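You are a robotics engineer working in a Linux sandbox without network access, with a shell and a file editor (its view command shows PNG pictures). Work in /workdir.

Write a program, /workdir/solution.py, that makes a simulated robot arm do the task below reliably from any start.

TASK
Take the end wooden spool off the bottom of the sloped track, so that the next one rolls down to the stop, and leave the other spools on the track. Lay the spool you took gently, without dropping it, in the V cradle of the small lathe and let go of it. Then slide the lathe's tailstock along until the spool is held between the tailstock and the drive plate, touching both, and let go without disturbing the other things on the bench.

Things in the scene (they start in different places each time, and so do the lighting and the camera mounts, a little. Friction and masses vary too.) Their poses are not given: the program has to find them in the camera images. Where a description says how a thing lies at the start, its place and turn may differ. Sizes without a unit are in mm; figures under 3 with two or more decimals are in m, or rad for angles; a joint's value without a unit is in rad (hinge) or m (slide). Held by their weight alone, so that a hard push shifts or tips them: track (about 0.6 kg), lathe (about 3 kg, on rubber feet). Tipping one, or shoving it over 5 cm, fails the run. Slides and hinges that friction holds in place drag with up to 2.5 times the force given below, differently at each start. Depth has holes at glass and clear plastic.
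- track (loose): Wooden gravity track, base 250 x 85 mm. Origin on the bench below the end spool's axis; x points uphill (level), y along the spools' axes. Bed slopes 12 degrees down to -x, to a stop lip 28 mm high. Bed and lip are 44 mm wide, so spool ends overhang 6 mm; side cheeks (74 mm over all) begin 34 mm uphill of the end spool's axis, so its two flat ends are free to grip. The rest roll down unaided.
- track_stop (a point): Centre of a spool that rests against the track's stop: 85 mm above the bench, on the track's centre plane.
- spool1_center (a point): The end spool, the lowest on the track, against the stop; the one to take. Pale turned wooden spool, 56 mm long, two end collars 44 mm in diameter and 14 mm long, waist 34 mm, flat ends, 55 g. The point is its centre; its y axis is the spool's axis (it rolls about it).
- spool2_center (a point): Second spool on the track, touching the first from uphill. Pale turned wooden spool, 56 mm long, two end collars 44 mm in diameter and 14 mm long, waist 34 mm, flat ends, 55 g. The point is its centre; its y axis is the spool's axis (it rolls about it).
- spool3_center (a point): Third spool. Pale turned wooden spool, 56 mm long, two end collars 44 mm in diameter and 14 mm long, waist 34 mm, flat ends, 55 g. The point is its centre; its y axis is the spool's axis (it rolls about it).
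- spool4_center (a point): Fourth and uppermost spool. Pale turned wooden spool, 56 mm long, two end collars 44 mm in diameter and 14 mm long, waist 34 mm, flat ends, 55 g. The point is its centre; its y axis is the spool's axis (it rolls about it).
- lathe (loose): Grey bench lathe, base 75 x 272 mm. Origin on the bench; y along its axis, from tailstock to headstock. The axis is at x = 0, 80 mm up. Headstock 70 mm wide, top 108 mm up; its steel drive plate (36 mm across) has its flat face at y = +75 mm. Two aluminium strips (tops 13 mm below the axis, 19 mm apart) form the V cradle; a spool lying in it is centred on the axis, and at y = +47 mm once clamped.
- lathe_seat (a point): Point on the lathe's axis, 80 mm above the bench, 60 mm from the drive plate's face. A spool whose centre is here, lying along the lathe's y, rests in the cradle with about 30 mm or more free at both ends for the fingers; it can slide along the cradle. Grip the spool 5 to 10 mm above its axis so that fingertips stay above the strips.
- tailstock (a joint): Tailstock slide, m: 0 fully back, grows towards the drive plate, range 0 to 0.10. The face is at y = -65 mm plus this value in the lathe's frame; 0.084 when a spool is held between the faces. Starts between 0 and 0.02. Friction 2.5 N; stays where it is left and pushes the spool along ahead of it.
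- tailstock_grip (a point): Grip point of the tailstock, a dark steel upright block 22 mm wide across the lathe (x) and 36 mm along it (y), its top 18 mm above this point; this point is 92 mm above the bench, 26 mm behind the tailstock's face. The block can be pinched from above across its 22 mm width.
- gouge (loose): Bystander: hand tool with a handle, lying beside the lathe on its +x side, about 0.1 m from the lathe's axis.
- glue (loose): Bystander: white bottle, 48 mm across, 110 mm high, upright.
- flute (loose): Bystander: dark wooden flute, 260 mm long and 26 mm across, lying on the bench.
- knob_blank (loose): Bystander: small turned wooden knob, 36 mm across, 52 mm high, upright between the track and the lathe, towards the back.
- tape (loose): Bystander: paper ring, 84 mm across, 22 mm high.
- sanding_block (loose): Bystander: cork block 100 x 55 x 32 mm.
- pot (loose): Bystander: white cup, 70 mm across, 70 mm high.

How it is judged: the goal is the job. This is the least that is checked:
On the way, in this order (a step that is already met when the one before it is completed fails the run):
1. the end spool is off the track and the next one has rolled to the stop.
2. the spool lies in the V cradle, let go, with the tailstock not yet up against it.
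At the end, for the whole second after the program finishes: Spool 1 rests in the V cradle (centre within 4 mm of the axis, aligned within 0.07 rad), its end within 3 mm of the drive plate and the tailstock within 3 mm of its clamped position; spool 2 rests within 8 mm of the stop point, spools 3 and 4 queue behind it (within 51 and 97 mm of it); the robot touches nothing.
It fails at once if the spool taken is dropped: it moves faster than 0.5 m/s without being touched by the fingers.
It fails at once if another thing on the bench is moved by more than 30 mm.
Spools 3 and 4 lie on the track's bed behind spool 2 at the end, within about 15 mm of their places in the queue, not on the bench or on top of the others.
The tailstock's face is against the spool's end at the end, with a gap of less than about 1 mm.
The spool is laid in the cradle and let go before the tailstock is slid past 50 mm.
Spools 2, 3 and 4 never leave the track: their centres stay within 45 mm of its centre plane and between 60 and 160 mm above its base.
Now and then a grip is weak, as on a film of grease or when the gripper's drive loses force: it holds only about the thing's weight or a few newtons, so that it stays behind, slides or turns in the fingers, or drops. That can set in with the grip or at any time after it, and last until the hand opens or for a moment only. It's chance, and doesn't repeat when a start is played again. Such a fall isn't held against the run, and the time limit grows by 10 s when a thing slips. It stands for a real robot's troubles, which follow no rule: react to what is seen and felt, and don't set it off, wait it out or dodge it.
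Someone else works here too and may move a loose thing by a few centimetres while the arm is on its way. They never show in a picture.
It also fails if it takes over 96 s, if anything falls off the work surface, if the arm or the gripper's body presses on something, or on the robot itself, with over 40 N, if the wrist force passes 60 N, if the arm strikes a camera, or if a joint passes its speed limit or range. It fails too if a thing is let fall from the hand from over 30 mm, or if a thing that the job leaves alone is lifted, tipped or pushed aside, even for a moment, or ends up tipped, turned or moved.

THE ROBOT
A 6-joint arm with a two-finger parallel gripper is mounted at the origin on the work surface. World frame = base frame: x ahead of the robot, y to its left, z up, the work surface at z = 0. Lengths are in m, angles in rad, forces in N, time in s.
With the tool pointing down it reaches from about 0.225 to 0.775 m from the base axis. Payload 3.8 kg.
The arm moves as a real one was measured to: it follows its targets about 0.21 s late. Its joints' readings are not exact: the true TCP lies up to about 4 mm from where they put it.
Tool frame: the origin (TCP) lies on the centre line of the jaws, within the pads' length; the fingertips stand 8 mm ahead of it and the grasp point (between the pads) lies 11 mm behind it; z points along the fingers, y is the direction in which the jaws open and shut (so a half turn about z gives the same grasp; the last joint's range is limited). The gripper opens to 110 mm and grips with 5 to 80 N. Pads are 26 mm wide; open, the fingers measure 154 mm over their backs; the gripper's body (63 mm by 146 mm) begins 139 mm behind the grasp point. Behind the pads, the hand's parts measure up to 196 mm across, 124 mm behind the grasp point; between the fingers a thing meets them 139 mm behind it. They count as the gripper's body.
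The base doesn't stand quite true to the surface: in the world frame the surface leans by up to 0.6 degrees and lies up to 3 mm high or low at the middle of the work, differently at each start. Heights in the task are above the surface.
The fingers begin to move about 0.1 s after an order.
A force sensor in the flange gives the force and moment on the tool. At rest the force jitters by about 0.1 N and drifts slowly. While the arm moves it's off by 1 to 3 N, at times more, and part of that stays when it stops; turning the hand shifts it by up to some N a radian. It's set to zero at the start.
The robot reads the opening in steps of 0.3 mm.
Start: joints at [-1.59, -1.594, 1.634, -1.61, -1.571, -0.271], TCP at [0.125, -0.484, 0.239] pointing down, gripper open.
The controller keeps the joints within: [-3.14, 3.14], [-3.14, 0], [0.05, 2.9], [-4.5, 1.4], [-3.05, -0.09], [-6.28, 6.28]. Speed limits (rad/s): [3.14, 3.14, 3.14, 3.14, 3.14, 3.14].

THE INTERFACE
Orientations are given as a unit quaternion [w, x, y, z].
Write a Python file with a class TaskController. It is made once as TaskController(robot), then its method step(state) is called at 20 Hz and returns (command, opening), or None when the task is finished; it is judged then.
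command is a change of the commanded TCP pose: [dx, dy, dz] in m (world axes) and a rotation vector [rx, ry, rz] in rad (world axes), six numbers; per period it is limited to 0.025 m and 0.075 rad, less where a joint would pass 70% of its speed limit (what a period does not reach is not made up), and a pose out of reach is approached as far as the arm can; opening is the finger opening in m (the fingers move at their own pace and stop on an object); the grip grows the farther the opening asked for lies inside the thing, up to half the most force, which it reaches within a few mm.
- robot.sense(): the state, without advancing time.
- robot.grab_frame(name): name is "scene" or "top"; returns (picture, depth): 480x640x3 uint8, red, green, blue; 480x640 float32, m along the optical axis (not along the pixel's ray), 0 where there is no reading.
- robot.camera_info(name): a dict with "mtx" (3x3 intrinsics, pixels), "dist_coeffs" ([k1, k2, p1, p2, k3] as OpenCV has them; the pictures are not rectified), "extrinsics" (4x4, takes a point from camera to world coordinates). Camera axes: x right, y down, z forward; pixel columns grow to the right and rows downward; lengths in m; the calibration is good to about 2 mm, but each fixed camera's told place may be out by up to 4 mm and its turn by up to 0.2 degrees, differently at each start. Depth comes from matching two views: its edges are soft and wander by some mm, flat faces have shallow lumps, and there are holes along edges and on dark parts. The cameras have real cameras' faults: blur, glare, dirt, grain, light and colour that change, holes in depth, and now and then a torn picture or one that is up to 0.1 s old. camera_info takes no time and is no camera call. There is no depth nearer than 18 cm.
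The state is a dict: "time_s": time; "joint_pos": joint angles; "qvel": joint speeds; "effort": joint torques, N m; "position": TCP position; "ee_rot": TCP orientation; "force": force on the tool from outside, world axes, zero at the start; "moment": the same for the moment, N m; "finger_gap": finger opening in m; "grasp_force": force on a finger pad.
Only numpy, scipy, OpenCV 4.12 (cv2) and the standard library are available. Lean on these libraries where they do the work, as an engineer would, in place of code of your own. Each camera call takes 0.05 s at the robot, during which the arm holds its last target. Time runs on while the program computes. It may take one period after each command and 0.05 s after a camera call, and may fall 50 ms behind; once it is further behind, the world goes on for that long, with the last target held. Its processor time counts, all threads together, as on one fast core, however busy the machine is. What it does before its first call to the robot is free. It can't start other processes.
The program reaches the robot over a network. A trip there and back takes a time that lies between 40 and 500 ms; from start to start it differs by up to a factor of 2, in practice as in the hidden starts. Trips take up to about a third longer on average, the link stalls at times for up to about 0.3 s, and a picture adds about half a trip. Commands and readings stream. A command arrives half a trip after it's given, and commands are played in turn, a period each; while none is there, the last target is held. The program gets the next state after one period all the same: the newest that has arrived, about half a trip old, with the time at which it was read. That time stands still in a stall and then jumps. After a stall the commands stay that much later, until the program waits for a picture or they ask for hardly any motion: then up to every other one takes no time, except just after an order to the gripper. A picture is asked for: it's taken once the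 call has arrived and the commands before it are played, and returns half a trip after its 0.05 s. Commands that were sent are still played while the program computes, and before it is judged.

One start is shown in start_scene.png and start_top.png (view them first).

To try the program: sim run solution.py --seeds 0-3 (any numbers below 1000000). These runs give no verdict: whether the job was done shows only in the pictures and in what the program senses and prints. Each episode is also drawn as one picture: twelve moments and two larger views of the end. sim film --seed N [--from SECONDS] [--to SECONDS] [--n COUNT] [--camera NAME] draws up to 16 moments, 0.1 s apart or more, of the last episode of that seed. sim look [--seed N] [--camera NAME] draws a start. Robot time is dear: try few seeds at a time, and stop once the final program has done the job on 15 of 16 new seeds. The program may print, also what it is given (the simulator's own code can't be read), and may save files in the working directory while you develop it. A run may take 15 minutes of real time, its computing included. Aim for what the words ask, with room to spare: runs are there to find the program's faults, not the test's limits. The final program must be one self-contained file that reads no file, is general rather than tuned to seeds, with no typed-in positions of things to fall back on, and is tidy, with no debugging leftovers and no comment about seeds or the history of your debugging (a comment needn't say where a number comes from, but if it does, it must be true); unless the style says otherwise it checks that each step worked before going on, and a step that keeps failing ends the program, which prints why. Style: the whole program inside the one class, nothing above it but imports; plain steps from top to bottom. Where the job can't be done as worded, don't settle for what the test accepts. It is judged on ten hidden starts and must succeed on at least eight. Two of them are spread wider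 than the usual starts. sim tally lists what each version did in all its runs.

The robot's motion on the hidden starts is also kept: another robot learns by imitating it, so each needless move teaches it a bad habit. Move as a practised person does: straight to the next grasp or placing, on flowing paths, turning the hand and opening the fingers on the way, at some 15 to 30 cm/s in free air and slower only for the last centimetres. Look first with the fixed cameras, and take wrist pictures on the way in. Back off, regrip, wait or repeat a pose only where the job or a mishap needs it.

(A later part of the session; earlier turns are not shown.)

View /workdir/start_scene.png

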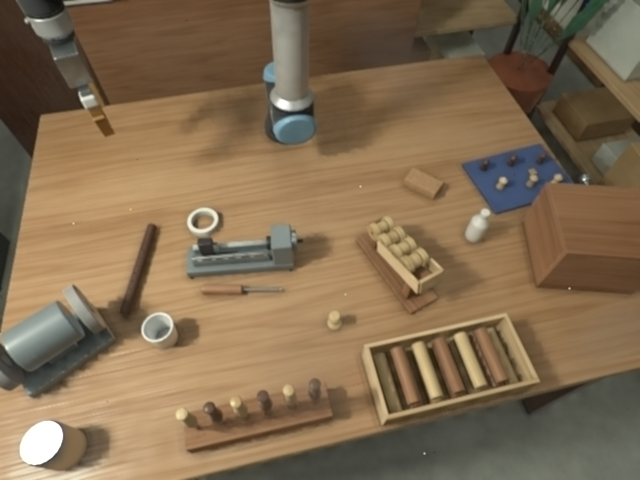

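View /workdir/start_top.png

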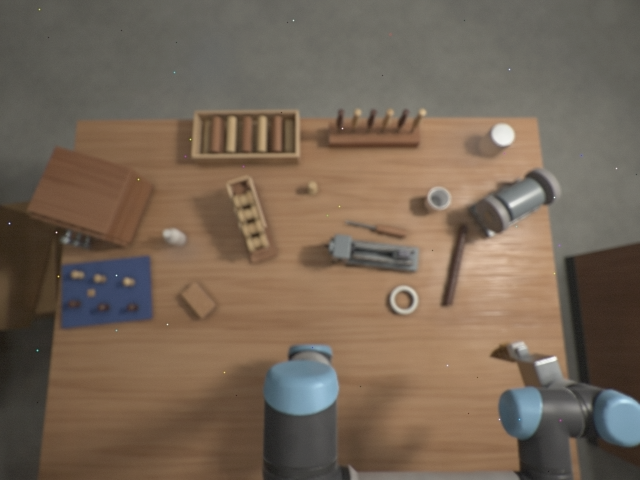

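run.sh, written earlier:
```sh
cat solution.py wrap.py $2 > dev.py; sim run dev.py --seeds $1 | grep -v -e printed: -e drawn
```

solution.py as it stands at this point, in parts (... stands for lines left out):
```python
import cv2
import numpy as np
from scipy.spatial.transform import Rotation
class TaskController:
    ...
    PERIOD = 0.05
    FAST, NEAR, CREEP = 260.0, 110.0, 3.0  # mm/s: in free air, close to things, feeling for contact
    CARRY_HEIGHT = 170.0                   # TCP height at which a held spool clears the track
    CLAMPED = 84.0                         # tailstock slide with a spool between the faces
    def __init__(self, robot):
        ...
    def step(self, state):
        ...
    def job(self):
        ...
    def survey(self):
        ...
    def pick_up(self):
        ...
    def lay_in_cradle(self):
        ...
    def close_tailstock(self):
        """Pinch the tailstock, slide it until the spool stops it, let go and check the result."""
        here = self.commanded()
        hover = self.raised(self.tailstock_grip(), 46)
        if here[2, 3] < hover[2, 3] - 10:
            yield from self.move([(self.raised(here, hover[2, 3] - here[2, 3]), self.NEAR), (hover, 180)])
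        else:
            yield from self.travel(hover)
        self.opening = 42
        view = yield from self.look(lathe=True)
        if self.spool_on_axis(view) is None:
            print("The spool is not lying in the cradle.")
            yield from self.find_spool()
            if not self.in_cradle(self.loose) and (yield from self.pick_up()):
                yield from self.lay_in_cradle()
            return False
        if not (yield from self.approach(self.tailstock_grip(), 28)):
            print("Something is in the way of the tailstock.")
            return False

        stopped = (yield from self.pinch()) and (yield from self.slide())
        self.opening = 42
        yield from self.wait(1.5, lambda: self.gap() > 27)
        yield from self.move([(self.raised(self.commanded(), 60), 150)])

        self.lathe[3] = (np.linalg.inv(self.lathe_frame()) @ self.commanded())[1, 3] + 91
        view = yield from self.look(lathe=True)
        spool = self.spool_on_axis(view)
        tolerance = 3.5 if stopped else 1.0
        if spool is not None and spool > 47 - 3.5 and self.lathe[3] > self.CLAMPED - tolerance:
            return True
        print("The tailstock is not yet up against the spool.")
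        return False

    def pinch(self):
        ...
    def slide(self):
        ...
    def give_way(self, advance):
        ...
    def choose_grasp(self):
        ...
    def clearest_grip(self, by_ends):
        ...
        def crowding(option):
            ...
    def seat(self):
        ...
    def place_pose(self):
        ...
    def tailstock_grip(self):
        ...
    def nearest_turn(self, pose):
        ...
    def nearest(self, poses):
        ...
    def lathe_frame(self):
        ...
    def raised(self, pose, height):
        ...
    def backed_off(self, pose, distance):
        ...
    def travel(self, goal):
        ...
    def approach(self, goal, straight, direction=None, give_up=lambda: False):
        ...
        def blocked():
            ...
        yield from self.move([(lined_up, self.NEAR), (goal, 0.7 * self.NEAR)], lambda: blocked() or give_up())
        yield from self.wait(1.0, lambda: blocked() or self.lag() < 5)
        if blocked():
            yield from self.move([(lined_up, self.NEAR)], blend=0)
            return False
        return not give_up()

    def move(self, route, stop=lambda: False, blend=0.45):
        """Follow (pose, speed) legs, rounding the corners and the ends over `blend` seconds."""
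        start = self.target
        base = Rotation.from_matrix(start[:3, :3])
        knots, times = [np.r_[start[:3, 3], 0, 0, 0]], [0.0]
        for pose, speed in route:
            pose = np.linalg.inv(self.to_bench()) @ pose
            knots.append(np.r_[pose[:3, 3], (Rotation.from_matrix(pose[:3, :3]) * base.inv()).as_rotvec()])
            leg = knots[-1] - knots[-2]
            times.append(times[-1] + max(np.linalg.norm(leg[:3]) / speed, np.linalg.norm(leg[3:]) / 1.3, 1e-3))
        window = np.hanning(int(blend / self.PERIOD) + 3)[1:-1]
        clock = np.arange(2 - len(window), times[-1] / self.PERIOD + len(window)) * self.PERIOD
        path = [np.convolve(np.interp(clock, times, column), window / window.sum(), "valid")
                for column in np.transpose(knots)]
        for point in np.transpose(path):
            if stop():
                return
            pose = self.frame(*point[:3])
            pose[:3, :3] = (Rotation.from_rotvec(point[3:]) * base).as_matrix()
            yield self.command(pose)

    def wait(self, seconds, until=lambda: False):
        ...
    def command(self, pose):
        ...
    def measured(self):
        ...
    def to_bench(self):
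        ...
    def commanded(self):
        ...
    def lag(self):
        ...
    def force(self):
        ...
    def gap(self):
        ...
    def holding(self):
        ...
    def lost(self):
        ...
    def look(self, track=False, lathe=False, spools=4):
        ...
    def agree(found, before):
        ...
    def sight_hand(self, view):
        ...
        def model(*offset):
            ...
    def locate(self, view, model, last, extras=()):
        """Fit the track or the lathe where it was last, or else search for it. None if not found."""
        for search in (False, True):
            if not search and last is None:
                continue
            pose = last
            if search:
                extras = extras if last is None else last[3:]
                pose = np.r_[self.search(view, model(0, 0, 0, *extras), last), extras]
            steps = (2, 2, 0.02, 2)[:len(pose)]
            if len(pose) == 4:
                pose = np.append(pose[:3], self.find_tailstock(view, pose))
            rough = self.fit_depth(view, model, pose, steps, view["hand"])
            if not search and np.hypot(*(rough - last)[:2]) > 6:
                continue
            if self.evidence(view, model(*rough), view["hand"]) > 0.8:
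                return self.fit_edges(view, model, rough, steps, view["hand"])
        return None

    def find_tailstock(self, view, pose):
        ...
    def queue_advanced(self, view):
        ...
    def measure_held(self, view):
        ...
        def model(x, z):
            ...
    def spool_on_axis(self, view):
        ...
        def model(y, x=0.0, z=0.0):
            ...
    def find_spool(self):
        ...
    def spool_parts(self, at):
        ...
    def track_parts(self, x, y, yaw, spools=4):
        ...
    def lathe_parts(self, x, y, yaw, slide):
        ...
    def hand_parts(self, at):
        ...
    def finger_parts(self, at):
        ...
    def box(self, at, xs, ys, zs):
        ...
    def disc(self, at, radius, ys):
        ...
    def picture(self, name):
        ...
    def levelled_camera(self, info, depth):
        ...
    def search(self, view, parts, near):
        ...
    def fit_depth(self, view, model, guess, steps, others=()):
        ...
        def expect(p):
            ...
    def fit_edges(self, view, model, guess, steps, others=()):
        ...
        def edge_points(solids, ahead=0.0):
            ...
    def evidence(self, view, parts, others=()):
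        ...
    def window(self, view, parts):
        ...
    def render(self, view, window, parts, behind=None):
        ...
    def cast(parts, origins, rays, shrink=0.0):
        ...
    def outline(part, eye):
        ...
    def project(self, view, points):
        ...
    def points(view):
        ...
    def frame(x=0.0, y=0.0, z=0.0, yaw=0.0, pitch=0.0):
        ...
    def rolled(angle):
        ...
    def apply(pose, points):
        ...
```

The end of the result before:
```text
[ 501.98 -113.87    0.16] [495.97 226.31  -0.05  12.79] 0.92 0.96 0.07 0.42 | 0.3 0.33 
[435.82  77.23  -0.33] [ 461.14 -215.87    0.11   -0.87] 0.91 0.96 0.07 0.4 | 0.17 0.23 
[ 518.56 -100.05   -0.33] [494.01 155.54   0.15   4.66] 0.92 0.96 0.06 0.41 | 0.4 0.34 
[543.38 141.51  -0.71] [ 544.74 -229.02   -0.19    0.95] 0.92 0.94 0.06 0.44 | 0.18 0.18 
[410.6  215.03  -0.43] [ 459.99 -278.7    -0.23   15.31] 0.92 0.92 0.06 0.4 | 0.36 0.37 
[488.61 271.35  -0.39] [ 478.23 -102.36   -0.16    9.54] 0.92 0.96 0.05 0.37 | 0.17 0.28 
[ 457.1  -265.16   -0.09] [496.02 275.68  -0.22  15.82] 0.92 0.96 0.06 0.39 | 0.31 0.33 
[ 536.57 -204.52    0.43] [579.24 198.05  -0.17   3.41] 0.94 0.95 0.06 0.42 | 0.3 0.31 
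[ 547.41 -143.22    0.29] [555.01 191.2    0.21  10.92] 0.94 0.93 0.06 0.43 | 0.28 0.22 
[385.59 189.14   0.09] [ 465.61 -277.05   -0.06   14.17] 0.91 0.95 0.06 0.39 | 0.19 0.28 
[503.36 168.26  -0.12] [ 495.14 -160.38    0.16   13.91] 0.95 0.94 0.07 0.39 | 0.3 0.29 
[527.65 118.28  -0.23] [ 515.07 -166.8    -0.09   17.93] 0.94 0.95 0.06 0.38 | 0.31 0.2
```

```bash
cd /workdir; python3 - <<'E'
s=open('solution.py').read()
s=s.replace('view["hand"]) > 0.8','view["hand"]) > 0.7')
s=s.replace('''        if here[2, 3] < hover[2, 3] - 10:
            yield from self.move([(self.raised(here, hover[2, 3] - here[2, 3]), self.NEAR), (hover, 180)])
        else:
            yield from self.travel(hover)
        self.opening = 42
''','''        clear = self.raised(here, max(hover[2, 3] - here[2, 3], 0))
        yield from self.move([(clear, self.NEAR), (hover, 180)], opening=42)
''')
s=s.replace('''blend=0.45):
        """Follow (pose, speed) legs, rounding the corners and the ends over `blend` seconds."""''','''blend=0.45, opening=None):
        """Follow (pose, speed) legs, rounding the corners and the ends over `blend` seconds.

        The fingers move to `opening` during the last leg.
        """''')
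s=s.replace("np.r_[start[:3, 3], 0, 0, 0]","np.r_[start[:3, 3], 0, 0, 0, self.opening]")
s=s.replace("            knots.append(np.r_[pose[:3, 3], (Rotation.from_matrix(pose[:3, :3]) * base.inv()).as_rotvec()])","            turn = Rotation.from_matrix(pose[:3, :3]) * base.inv()\n            knots.append(np.r_[pose[:3, 3], turn.as_rotvec(), self.opening])")
s=s.replace("leg[3:]) / 1.3, 1e-3))\n","leg[3:6]) / 1.3, 1e-3))\n        if opening is not None:\n            knots[-1][6] = opening\n")
s=s.replace("point[3:]) * base).as_matrix()\n","point[3:6]) * base).as_matrix()\n            self.opening = point[6]\n")
open('solution.py','w').write(s)
E
bash run.sh 0-3
```

```text
seed 0: ran (24.63 s, 0.54 s of it while the program computed)
  peaks (forces smoothed over 0.04 s; joint_speed as a share of its limit): {'wrist_N': 11.75, 'joint_speed': 0.38}
    4.7 look x1 off [-3.6 -1.7  5.4] T [435.8  77.4 -18.9] L [ 460.9 -215.9    6.3   -1. ] e 0.90
    9.8 look x1 off [-3.7 -0.4  4.9] T [434.8  77.7 -18.9] L [ 461.  -215.6    6.2   -1.4] e 0.96
      held [-1.8  0.8] [ 0.4 -0.7]
      laid at [ 0.1  9.6 82. ]
    15.7 look x1 off [-0.4  1.2  7.3] T [434.8  77.7 -18.9] L [ 461.5 -215.6    6.    -1.4] e 0.90
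      spool y 10.5 e 0.92
      slide True [ 2.9 -9.1 87.6]
    23.2 look x1 off [-0.5 -0.1  7.4] T [434.8  77.7 -18.9] L [ 457.6 -216.2    4.7   89. ] e 0.88
      spool y 44.3 e 0.90
    Done: the spool is held between the tailstock and the drive plate.
    key 311704
seed 1: ran (24.0 s, 0.76 s of it while the program computed)
  peaks (forces smoothed over 0.04 s; joint_speed as a share of its limit): {'wrist_N': 13.92, 'joint_speed': 0.36}
    4.4 look x1 off [ 1.  -3.6  1.5] T [ 501.9 -113.6    8.9] L [495.9 226.4  -2.9  12.5] e 0.93
    9.5 look x1 off [ 2.3 -5.8  2.1] T [ 501.1 -113.9    8.8] L [495.5 226.5  -3.   12.3] e 0.98
      held [-2.1 -0.6] [-0.2  0.9]
      laid at [ 0.1 13.1 81.8]
    15.9 look x2 off [ 1.2 -5.   3.5] T [ 501.1 -113.9    8.8] L [496.6 226.   -3.   12.1] e 0.89
      spool y 14.7 e 0.90
      slide True [  1.2 -10.3  88.1]
    22.6 look x1 off [ 2.8 -6.7  4.6] T [ 501.1 -113.9    8.8] L [495.1 226.3  -3.7  83.9] e 0.88
      spool y 44.4 e 0.91
    Done: the spool is held between the tailstock and the drive plate.
    key 305845
seed 2: ran (27.29 s, 0.88 s of it while the program computed)
  peaks (forces smoothed over 0.04 s; joint_speed as a share of its limit): {'wrist_N': 11.96, 'joint_speed': 0.37}
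    6.1 look x1 off [ 1.1 -1.2  4.1] T [410.6 214.7 -24.7] L [ 460.2 -278.6  -13.    15.1] e 0.93
    11.8 look x1 off [3.9 4.2 4.7] T [409.4 215.6 -24.8] L [ 460.6 -278.2  -13.    14.9] e 0.93
      held [-2.2 -1.6] [-0.2 -0.9]
      laid at [ 0.9 13.5 83.6]
    18.2 look x1 off [3.2 6.  3.7] T [409.4 215.6 -24.8] L [ 460.6 -279.4  -13.4   15.5] e 0.87
      spool y 14.1 e 0.96
      slide True [ 1.9 -7.6 87.9]
    25.9 look x1 off [3.8 4.7 3.4] T [409.4 215.6 -24.8] L [ 458.6 -278.8  -13.9   84.6] e 0.86
      spool y 43.8 e 0.92
    Done: the spool is held between the tailstock and the drive plate.
    key 302899
seed 3: ran (25.1 s, 0.62 s of it while the program computed)
  peaks (forces smoothed over 0.04 s; joint_speed as a share of its limit): {'wrist_N': 33.25, 'joint_speed': 0.46}
    3.9 look x1 off [ 2.2 -0.   1.8] T [ 536.7 -204.4   24.9] L [579.4 198.1 -10.1   3.4] e 0.94
    9.3 look x1 off [ 0.3 -2.1  1.7] T [ 535.8 -204.8   24.9] L [579.4 198.4 -10.1   3.2] e 0.96
      held [-1.9 -0.1] [-1.4 -0.4]
      laid at [-0.2 11.  84.5]
    15.7 look x2 off [ 3.  -2.   4.9] T [ 535.8 -204.8   24.9] L [579.6 197.4 -10.    4.1] e 0.88
      spool y 12.0 e 0.92
      slide True [ 2.  -8.4 88.2]
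    23.7 look x3 off [ 1.9 -1.5  3.7] T [ 535.8 -204.8   24.9] L [577.3 197.8 -11.2  83.2] e 0.89
      spool y 44.6 e 0.88
    Done: the spool is held between the tailstock and the drive plate.
    key 307085
4 run
```

```bash
cd /workdir; cat > lg.py <<'E'
import pickle,sys,numpy as np
from solution import TaskController as T
np.set_printoptions(precision=1,suppress=True,linewidth=200)
d=pickle.load(open('data/r%s.pkl'%sys.argv[1],'rb'));t0,t1,n=float(sys.argv[2]),float(sys.argv[3]),int(sys.argv[4])
for i,l in enumerate(d['log']):
    if t0<=l['time_s']<=t1 and i%n==0:
        L=np.linalg.inv(T.frame(*l['lathe'][:2],0,l['lathe'][2]))@l['B']
        print('%.2f'%l['time_s'],l['tag'].replace('job/','').replace('/command','')[-28:],(L@l['cmd'])[:3,3],T.apply(L,l['position']*1000),'F',L[:3,:3]@l['force'],'%.1f %.1f %.1f'%(l['open'],l['finger_gap']*1000,l['grasp_force']))
E
python3 lg.py 307085 9.2 24 3; python3 lg.py 311704 16 22.5 3; ls -t pics | head -4
```

```text
9.60 lay_in_cradle/approach/move [ -1.2   8.6 135.8] [ -1.5   8.2 138.9] F [-0.5 -3.9 -0.5] 36.0 54.1 40.0
9.75 lay_in_cradle/approach/move [ -0.6   9.7 125.4] [ -1.5   8.2 138.9] F [-0.  -3.6 -0.3] 36.0 54.1 40.0
9.92 lay_in_cradle/approach/move [ -0.1  10.6 112. ] [ -1.4   8.3 137.9] F [-0.2 -3.7 -0.1] 36.0 54.1 40.0
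10.07 lay_in_cradle/approach/move [ -0.   10.8 100.1] [ -1.    9.  132.7] F [-0.  -2.9 -0.5] 36.0 54.1 40.0
10.17 lay_in_cradle/approach/move [-0.  10.8 89. ] [ -0.6   9.6 126.2] F [ 0.  -3.4 -0.5] 36.0 54.1 40.0
10.35 lay_in_cradle/approach/move [-0.  10.8 81.9] [ -0.1  10.5 111.7] F [-0.5 -3.8 -0.9] 36.0 53.9 40.0
10.52 lay_in_cradle/approach/move [-0.  10.8 80. ] [-0.  10.7 98.7] F [-0.5 -3.6 -0.5] 36.0 53.9 40.0
10.66 lay_in_cradle/approach/wait [-0.  10.8 80. ] [-0.1 10.8 89.2] F [-0.2 -3.7 -1.2] 36.0 53.9 40.0
10.82 lay_in_cradle/wait [-0.  10.8 80. ] [-0.1 10.8 82.8] F [-2.3 -3.7  3.4] 36.0 53.9 40.0
10.97 lay_in_cradle/wait [-0.  10.8 80. ] [-0.2 10.9 81.6] F [-11.3  -7.3  19.1] 36.0 53.9 40.0
11.08 lay_in_cradle/wait [-0.  10.8 80. ] [-0.2 10.9 81.5] F [-12.6  -7.9  21.8] 36.0 53.9 40.1
11.25 lay_in_cradle/wait [-0.  10.8 80. ] [-0.2 10.9 81.4] F [-13.9  -8.1  23.1] 36.0 53.9 40.1
11.41 lay_in_cradle/wait [-0.  10.8 80. ] [-0.2 10.9 81.4] F [-13.6  -8.1  23.4] 36.0 53.9 40.1
11.56 lay_in_cradle/wait [-0.  10.8 80. ] [-0.2 10.9 81.4] F [-13.8  -8.3  23. ] 36.0 53.9 40.1
11.70 lay_in_cradle/wait [-0.  10.8 80. ] [-0.2 11.  81.4] F [-13.7  -8.5  23.4] 36.0 53.9 40.1
11.87 lay_in_cradle/move [-0.  10.8 79.5] [-0.2 10.9 81.4] F [-13.8  -8.6  23.2] 36.0 53.9 40.1
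12.02 lay_in_cradle/move [-0.  10.8 79.1] [-0.2 10.9 81.4] F [-14.   -8.3  23.5] 36.0 53.9 40.1
12.17 lay_in_cradle/wait [-0.2 11.  81.5] [-0.2 10.9 81.3] F [-14.5  -8.9  25.2] 66.0 53.9 40.1
12.32 lay_in_cradle/wait [-0.2 11.  81.5] [-0.3 11.  81.1] F [-16.5  -8.7  28.2] 66.0 53.9 40.1
12.47 lay_in_cradle/wait [-0.2 11.  81.5] [-0.4 11.1 81.4] F [-11.9  -7.   17.8] 66.0 54.4 22.3
12.61 close_tailstock/move [-0.2 11.  82.9] [-0.2 10.9 81.2] F [-0.2 -3.1 -0.3] 66.0 65.3 0.0
12.75 close_tailstock/move [-0.2 11.  91.2] [-0.2 11.  81.4] F [-0.1 -3.9 -0.1] 66.0 66.1 0.0
12.90 close_tailstock/move [ -0.2  11.  106.3] [-0.2 10.9 81.7] F [-0.1 -3.2 -0.6] 66.0 66.1 0.0
13.06 close_tailstock/move [ -0.2  10.3 121.9] [-0.3 10.9 84.4] F [-0.2 -3.6 -1. ] 65.8 66.1 0.0
13.20 close_tailstock/move [ -0.2   5.3 131.7] [-0.3 10.9 92.3] F [-0.3 -3.4 -1. ] 64.6 66.1 0.0
13.35 close_tailstock/move [ -0.2  -5.3 134. ] [ -0.1  10.9 105.8] F [ 0.1 -4.   0.2] 62.1 66.1 0.0
13.52 close_tailstock/move [ -0.2 -17.5 134. ] [ -0.    9.2 121. ] F [ 0.  -3.6 -0.9] 59.1 65.3 0.0
13.64 close_tailstock/move [ -0.1 -29.8 134. ] [ -0.    4.7 128.6] F [ 0.8 -2.9  0. ] 56.1 63.6 0.0
13.82 close_tailstock/move [ -0.1 -42.  134. ] [ -0.1  -6.4 132.8] F [ 1.  -3.7 -0.1] 53.1 60.4 0.0
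13.97 close_tailstock/move [ -0.1 -54.3 134. ] [ -0.1 -18.1 133.7] F [ 0.1 -2.5 -0.8] 50.1 57.4 0.0
14.12 close_tailstock/move [ -0.  -66.6 134. ] [ -0.  -30.1 133.9] F [-0.5 -1.9 -0.3] 47.2 54.4 0.0
14.22 close_tailstock/move [ -0.  -78.3 134. ] [ -0. -39. 134.] F [ 1.1 -2.8 -0.3] 44.3 52.2 0.0
14.42 close_tailstock/move [ -0.  -85.9 134. ] [  0.  -54.6 134. ] F [ 0.8 -1.   0.2] 42.5 48.4 0.0
14.56 close_tailstock/move [ -0.  -87.8 134. ] [  0.1 -66.1 134. ] F [ 1.  -1.7 -0.8] 42.0 45.7 0.0
14.72 close_tailstock/look/wait [  0.  -87.8 134. ] [  0.1 -77.6 134. ] F [-0.2 -1.   0.2] 42.0 43.2 0.0
14.87 close_tailstock/look [ -0.4 -86.9 134. ] [ -0.3 -83.3 134. ] F [ 0.1 -1.2 -0.2] 42.0 42.2 0.0
15.88 lose_tailstock/approach/move [  2.  -86.4 135.8] [  2.2 -86.4 137.2] F [ 0.7 -0.6 -0.5] 42.0 41.9 0.0
16.02 lose_tailstock/approach/move [  1.2 -86.6 127.7] [  2.2 -86.4 137.1] F [ 0.5 -0.7 -0.3] 42.0 41.9 0.0
16.19 lose_tailstock/approach/move [  0.3 -86.8 114.4] [  2.1 -86.4 136.7] F [ 0.7 -0.7  0.1] 42.0 41.9 0.0
16.33 lose_tailstock/approach/move [  0.  -86.9 102.1] [  1.9 -86.5 133.8] F [ 1.  -0.8  0.4] 42.0 41.9 0.0
16.49 lose_tailstock/approach/move [  0.  -86.9  92.5] [  1.2 -86.6 124.9] F [ 0.4 -0.9 -0.1] 42.0 41.9 0.0
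16.64 lose_tailstock/approach/move [ -0.  -86.9  88.4] [  0.5 -86.8 113.2] F [-0.2 -0.7  0.7] 42.0 41.9 0.0
16.79 lose_tailstock/approach/move [  0.  -86.9  88. ] [  0.2 -86.8 101.8] F [ 0.5 -0.4 -0.4] 42.0 41.9 0.0
16.91 lose_tailstock/approach/wait [  0.  -86.9  88. ] [  0.  -86.8  94.9] F [ 0.4  0.1 -0.2] 42.0 41.9 0.0
17.06 close_tailstock/pinch/wait [  0.  -86.9  88. ] [ -0.  -86.9  90.1] F [ 0.7 -0.5  0. ] 26.0 41.9 0.0
17.20 ose_tailstock/pinch/give_way [  0.  -86.9  88. ] [ -0.  -86.9  88.6] F [ 0.8 -0.1  0.2] 25.4 41.9 0.0
17.38 ose_tailstock/pinch/give_way [  0.1 -86.9  88. ] [  0.4 -86.9  88.3] F [10.  -0.4 -3.8] 23.7 28.8 4.3
17.53 ose_tailstock/pinch/give_way [  0.3 -86.9  87.9] [  0.8 -87.   88.3] F [ 8.9 -0.6 -3.7] 21.9 26.1 4.2
17.68 ose_tailstock/pinch/give_way [  0.5 -86.9  87.8] [  0.8 -87.   88.2] F [ 8.4 -1.1 -3.2] 20.2 24.8 4.0
17.82 ose_tailstock/pinch/give_way [  0.7 -86.9  87.7] [  1.  -87.1  88.2] F [ 8.4 -0.8 -3.5] 19.6 22.8 4.1
17.97 ose_tailstock/pinch/give_way [  0.9 -86.9  87.7] [  1.2 -87.1  88.2] F [ 8.2 -1.4 -2.1] 19.6 21.2 14.1
18.11 ose_tailstock/slide/give_way [  1.1 -83.9  87.6] [  1.3 -87.1  88.1] F [ 6.5 -1.9 -0.7] 19.6 20.4 33.1
18.28 ose_tailstock/slide/give_way [  1.2 -76.4  87.5] [  1.4 -87.1  88.1] F [ 4.7 -2.   1.3] 19.6 20.4 34.0
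18.44 ose_tailstock/slide/give_way [  1.3 -64.4  87.5] [  1.5 -86.6  88.1] F [ 1.8 -5.6  4.1] 19.6 20.4 33.9
18.59 ose_tailstock/slide/give_way [  1.3 -50.9  87.5] [  1.6 -82.8  88. ] F [ 1.  -6.2  5.3] 19.6 20.4 33.9
18.73 ose_tailstock/slide/give_way [  1.3 -37.4  87.6] [  1.7 -75.4  88. ] F [ 0.  -6.3  5.8] 19.6 20.4 33.9
18.88 ose_tailstock/slide/give_way [  1.2 -24.7  87.6] [  1.7 -64.   88. ] F [-0.4 -6.3  5.9] 19.6 20.4 33.9
19.04 ose_tailstock/slide/give_way [  1.2 -17.5  87.7] [  1.8 -50.3  88. ] F [-0.1 -6.4  6.2] 19.6 20.4 33.9
19.18 ose_tailstock/slide/give_way [  1.2 -13.9  87.8] [  1.8 -37.8  88.1] F [ 0.2 -7.6  5.6] 19.6 20.4 33.9
19.34 ose_tailstock/slide/give_way [  1.2 -12.   87.9] [  1.8 -26.1  88.1] F [ 1.6 -6.6  4.8] 19.6 20.4 33.9
19.49 ose_tailstock/slide/give_way [  1.2 -11.   87.9] [  1.8 -19.1  88.2] F [ 2.7 -6.5  3.6] 19.6 20.4 33.9
19.64 ose_tailstock/slide/give_way [  1.3 -10.5  87.9] [  1.8 -15.1  88.2] F [ 3.2 -6.2  3.1] 19.6 20.4 33.9
19.79 ose_tailstock/slide/give_way [  1.4 -10.   87.9] [  1.9 -13.   88.2] F [ 4.1 -6.4  2.3] 19.6 20.4 34.0
19.94 ose_tailstock/slide/give_way [ 1.4 -9.6 87.9] [  1.9 -11.9  88.2] F [ 3.6 -5.9  2.1] 19.6 20.4 34.0
20.06 ose_tailstock/slide/give_way [ 1.5 -9.1 87.9] [  1.9 -11.4  88.2] F [ 3.3 -5.6  2.1] 19.6 20.4 34.0
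20.22 ose_tailstock/slide/give_way [ 1.5 -8.7 87.9] [  1.9 -10.8  88.2] F [ 2.7 -6.   2. ] 19.6 20.4 33.9
20.37 ose_tailstock/slide/give_way [ 1.6 -8.2 87.9] [  2.  -10.3  88.2] F [ 2.4 -6.2  2.5] 19.6 20.4 33.9
20.52 ose_tailstock/slide/give_way [ 1.6 -7.8 87.9] [ 2.  -9.9 88.2] F [ 2.  -5.7  2.7] 19.6 20.4 33.9
20.69 ose_tailstock/slide/give_way [ 1.6 -7.3 87.9] [ 2.  -9.4 88.2] F [ 1.8 -6.2  2.6] 19.6 20.4 33.9
20.81 ose_tailstock/slide/give_way [ 1.6 -6.9 87.9] [ 2.  -8.9 88.2] F [ 1.8 -5.9  2.7] 19.6 20.4 33.9
20.96 ose_tailstock/slide/give_way [ 1.6 -6.4 88. ] [ 2.  -8.5 88.2] F [ 1.2 -7.1  3.3] 19.6 20.4 33.9
21.13 close_tailstock/wait [ 1.6 -7.2 88. ] [ 2.  -8.4 88.2] F [  0.8 -10.    4.1] 42.0 20.4 33.9
21.29 close_tailstock/wait [ 1.6 -7.2 88. ] [ 2.1 -8.3 88.2] F [  0.  -12.8   4.8] 42.0 20.4 33.9
21.43 close_tailstock/wait [ 1.6 -7.2 88. ] [ 2.1 -8.3 88.2] F [  0.7 -12.5   4.6] 42.0 20.4 33.9
21.57 close_tailstock/move [ 1.6 -7.2 89.9] [ 1.6 -7.2 88. ] F [ 0.4 -0.7 -0.3] 42.0 40.5 0.0
21.74 close_tailstock/move [  1.6  -7.2 101.1] [ 1.6 -7.2 88. ] F [ 0.8 -1.1 -0.2] 42.0 41.9 0.0
21.87 close_tailstock/move [  1.6  -7.2 121.6] [ 1.6 -7.2 88.2] F [ 0.6 -1.3 -0.6] 42.0 41.9 0.0
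22.04 close_tailstock/move [  1.6  -7.2 139.9] [ 1.5 -7.3 92.7] F [ 1.  -0.5 -1.7] 42.0 41.9 0.0
22.18 close_tailstock/move [  1.6  -7.2 147.4] [  1.6  -7.2 103.5] F [ 0.4 -1.1 -1. ] 42.0 41.9 0.0
22.34 close_tailstock/look/wait [  1.6  -7.2 148. ] [  1.8  -7.2 121.7] F [-0.8  0.4  0.1] 42.0 41.9 0.0
22.48 close_tailstock/look/wait [  1.6  -7.2 148. ] [  1.9  -7.1 135.7] F [-0.  -0.7  0.5] 42.0 41.9 0.0
22.64 close_tailstock/look [  4.   -7.2 148. ] [  4.2  -7.1 144.8] F [ 1.  -0.7 -0.2] 42.0 41.9 0.0
16.11 lose_tailstock/approach/move [  0.8 -92.1 118.5] [  3.1 -91.1 136.4] F [ 1.3 -0.2 -0.4] 42.0 41.9 0.0
16.26 lose_tailstock/approach/move [  0.1 -92.4 105.6] [  3.  -91.2 135.7] F [ 1.5 -0.1  0.2] 42.0 41.9 0.0
16.38 lose_tailstock/approach/move [ -0.  -92.4  94.9] [  2.5 -91.4 132.3] F [ 0.8 -0.5  0.6] 42.0 41.9 0.0
16.51 lose_tailstock/approach/move [ -0.  -92.4  89. ] [  1.7 -91.9 125. ] F [1.6 0.1 0.7] 42.0 41.9 0.0
16.71 lose_tailstock/approach/move [ -0.  -92.4  88. ] [  0.5 -92.4 109.4] F [1.3 0.2 0.3] 42.0 41.9 0.0
16.85 lose_tailstock/approach/wait [ -0.  -92.4  88. ] [  0.1 -92.4  99.2] F [ 1.5 -0.4  0.5] 42.0 41.9 0.0
17.00 close_tailstock/pinch/wait [ -0.  -92.4  88. ] [  0.  -92.4  92.1] F [ 1.3 -0.7  0.2] 26.0 41.9 0.0
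17.14 close_tailstock/pinch/wait [ -0.  -92.4  88. ] [ -0.  -92.4  89.2] F [1.5 0.  0.6] 26.0 41.9 0.0
17.31 ose_tailstock/pinch/give_way [ -0.  -92.4  88. ] [  0.  -92.4  88.3] F [ 1.  -0.4  0.2] 24.8 41.9 0.0
17.44 ose_tailstock/pinch/give_way [  0.2 -92.4  87.9] [  0.7 -92.4  88.2] F [ 8.5 -2.  -2.6] 23.1 27.7 3.7
17.57 ose_tailstock/pinch/give_way [  0.4 -92.4  87.8] [  0.9 -92.4  88.2] F [ 9.2 -2.1 -2.7] 21.3 26.1 4.2
17.75 ose_tailstock/pinch/give_way [  0.6 -92.4  87.8] [  0.9 -92.4  88.2] F [ 9.5 -2.  -2.6] 19.6 24.5 4.2
17.91 ose_tailstock/pinch/give_way [  0.8 -92.4  87.7] [  1.1 -92.4  88.1] F [ 9.5 -1.6 -2.1] 19.6 22.6 4.2
18.04 ose_tailstock/pinch/give_way [  1.1 -92.4  87.7] [  1.3 -92.4  88.1] F [ 8.9 -1.3 -1.2] 19.6 21.2 14.8
18.21 ose_tailstock/slide/give_way [  1.2 -89.4  87.6] [  1.4 -92.5  88.1] F [ 7.  -0.7  0.1] 19.6 20.4 34.1
18.34 ose_tailstock/slide/give_way [  1.4 -81.9  87.5] [  1.5 -92.4  88. ] F [ 6.  -0.6  1.3] 19.6 20.4 34.3
18.48 ose_tailstock/slide/give_way [  1.5 -69.9  87.4] [  1.5 -92.4  88. ] F [ 4.9 -1.   2.2] 19.6 20.4 34.2
18.65 ose_tailstock/slide/give_way [  1.6 -56.4  87.2] [  1.6 -90.7  88. ] F [ 4.1 -3.3  1.1] 19.6 20.4 34.2
18.78 ose_tailstock/slide/give_way [  1.6 -42.9  87.1] [  1.7 -86.6  88. ] F [ 3.8 -3.7  2.3] 19.6 20.4 34.2
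18.93 ose_tailstock/slide/give_way [  1.7 -29.4  87. ] [  1.8 -77.9  87.9] F [ 4.1 -4.1  1.1] 19.6 20.4 34.1
19.09 ose_tailstock/slide/give_way [  1.7 -20.   86.9] [  2.  -65.2  87.8] F [ 3.5 -4.7  1.3] 19.6 20.4 34.2
19.25 ose_tailstock/slide/give_way [  1.8 -15.1  86.9] [  2.1 -51.3  87.7] F [ 3.5 -4.   2.1] 19.6 20.4 34.2
19.40 ose_tailstock/slide/give_way [  1.8 -12.6  86.8] [  2.3 -38.   87.7] F [ 4.7 -4.7  1.3] 19.6 20.4 34.2
19.55 ose_tailstock/slide/give_way [  1.9 -11.3  86.8] [  2.4 -26.8  87.6] F [ 5.6 -3.8  1.9] 19.6 20.4 34.3
19.71 ose_tailstock/slide/give_way [  2.1 -10.7  86.8] [  2.5 -19.2  87.6] F [ 5.7 -3.7  3.6] 19.6 20.4 34.3
19.86 ose_tailstock/slide/give_way [  2.2 -10.2  86.8] [  2.6 -15.1  87.5] F [ 5.9 -3.8  3.6] 19.6 20.4 34.3
19.96 ose_tailstock/slide/give_way [ 2.3 -9.8 86.9] [  2.6 -13.6  87.5] F [ 5.7 -3.6  4.3] 19.6 20.4 34.2
20.15 ose_tailstock/slide/give_way [ 2.4 -9.3 86.9] [  2.7 -11.8  87.5] F [ 5.  -3.8  4.7] 19.6 20.4 34.2
20.29 ose_tailstock/slide/give_way [ 2.5 -8.9 86.9] [  2.8 -11.2  87.5] F [ 4.1 -3.6  4.6] 19.6 20.4 34.1
20.43 ose_tailstock/slide/give_way [ 2.5 -8.4 87. ] [  2.8 -10.6  87.5] F [ 3.7 -3.8  4.8] 19.6 20.4 34.1
20.58 ose_tailstock/slide/give_way [ 2.6 -8.  87. ] [  2.9 -10.2  87.5] F [ 3.1 -3.4  4.7] 19.6 20.4 34.1
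20.73 ose_tailstock/slide/give_way [ 2.6 -7.5 87.1] [ 2.9 -9.7 87.5] F [ 2.7 -3.2  4.2] 19.6 20.4 34.1
20.87 ose_tailstock/slide/give_way [ 2.6 -7.1 87.1] [ 2.9 -9.3 87.5] F [ 2.4 -3.4  3.9] 19.6 20.4 34.1
21.06 close_tailstock/wait [ 2.6 -8.  87.1] [ 2.9 -9.1 87.6] F [ 2.9 -7.8  1.3] 42.0 20.4 34.1
21.20 close_tailstock/wait [ 2.6 -8.  87.1] [ 2.9 -8.9 87.6] F [  3.4 -10.3  -0.6] 42.0 20.4 34.1
21.32 close_tailstock/wait [ 2.6 -8.  87.1] [ 2.9 -8.9 87.6] F [  3.9 -12.5  -2.4] 42.0 20.4 34.2
21.48 close_tailstock/move [ 2.6 -8.  87.2] [ 2.6 -7.9 87.2] F [ 1.1 -0.2 -0.2] 42.0 35.9 0.0
21.65 close_tailstock/move [ 2.6 -8.  91.4] [ 2.6 -7.9 87.1] F [ 1.5 -0.1 -0.2] 42.0 41.9 0.0
21.80 close_tailstock/move [  2.6  -8.  106.5] [ 2.7 -8.  87.1] F [ 1.5 -0.5 -0.3] 42.0 41.9 0.0
21.90 close_tailstock/move [  2.6  -8.  127.8] [ 2.6 -8.  87.2] F [ 1.3 -0.3 -0.4] 42.0 41.9 0.0
22.10 close_tailstock/move [  2.6  -8.  142.8] [ 2.6 -7.9 91.4] F [ 1.2 -0.7 -0.3] 42.0 41.9 0.0
22.15 close_tailstock/move [  2.6  -8.  147. ] [ 2.6 -7.9 94.5] F [ 1.2 -0.1 -1.5] 42.0 41.9 0.0
22.38 close_tailstock/look/wait [  2.6  -8.  147.1] [  2.8  -8.2 119.6] F [ 1.4  0.2 -0.4] 42.0 41.9 0.0
film_19_3.png
film_19_2.png
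film_19_1.png
film_19_0.png
```

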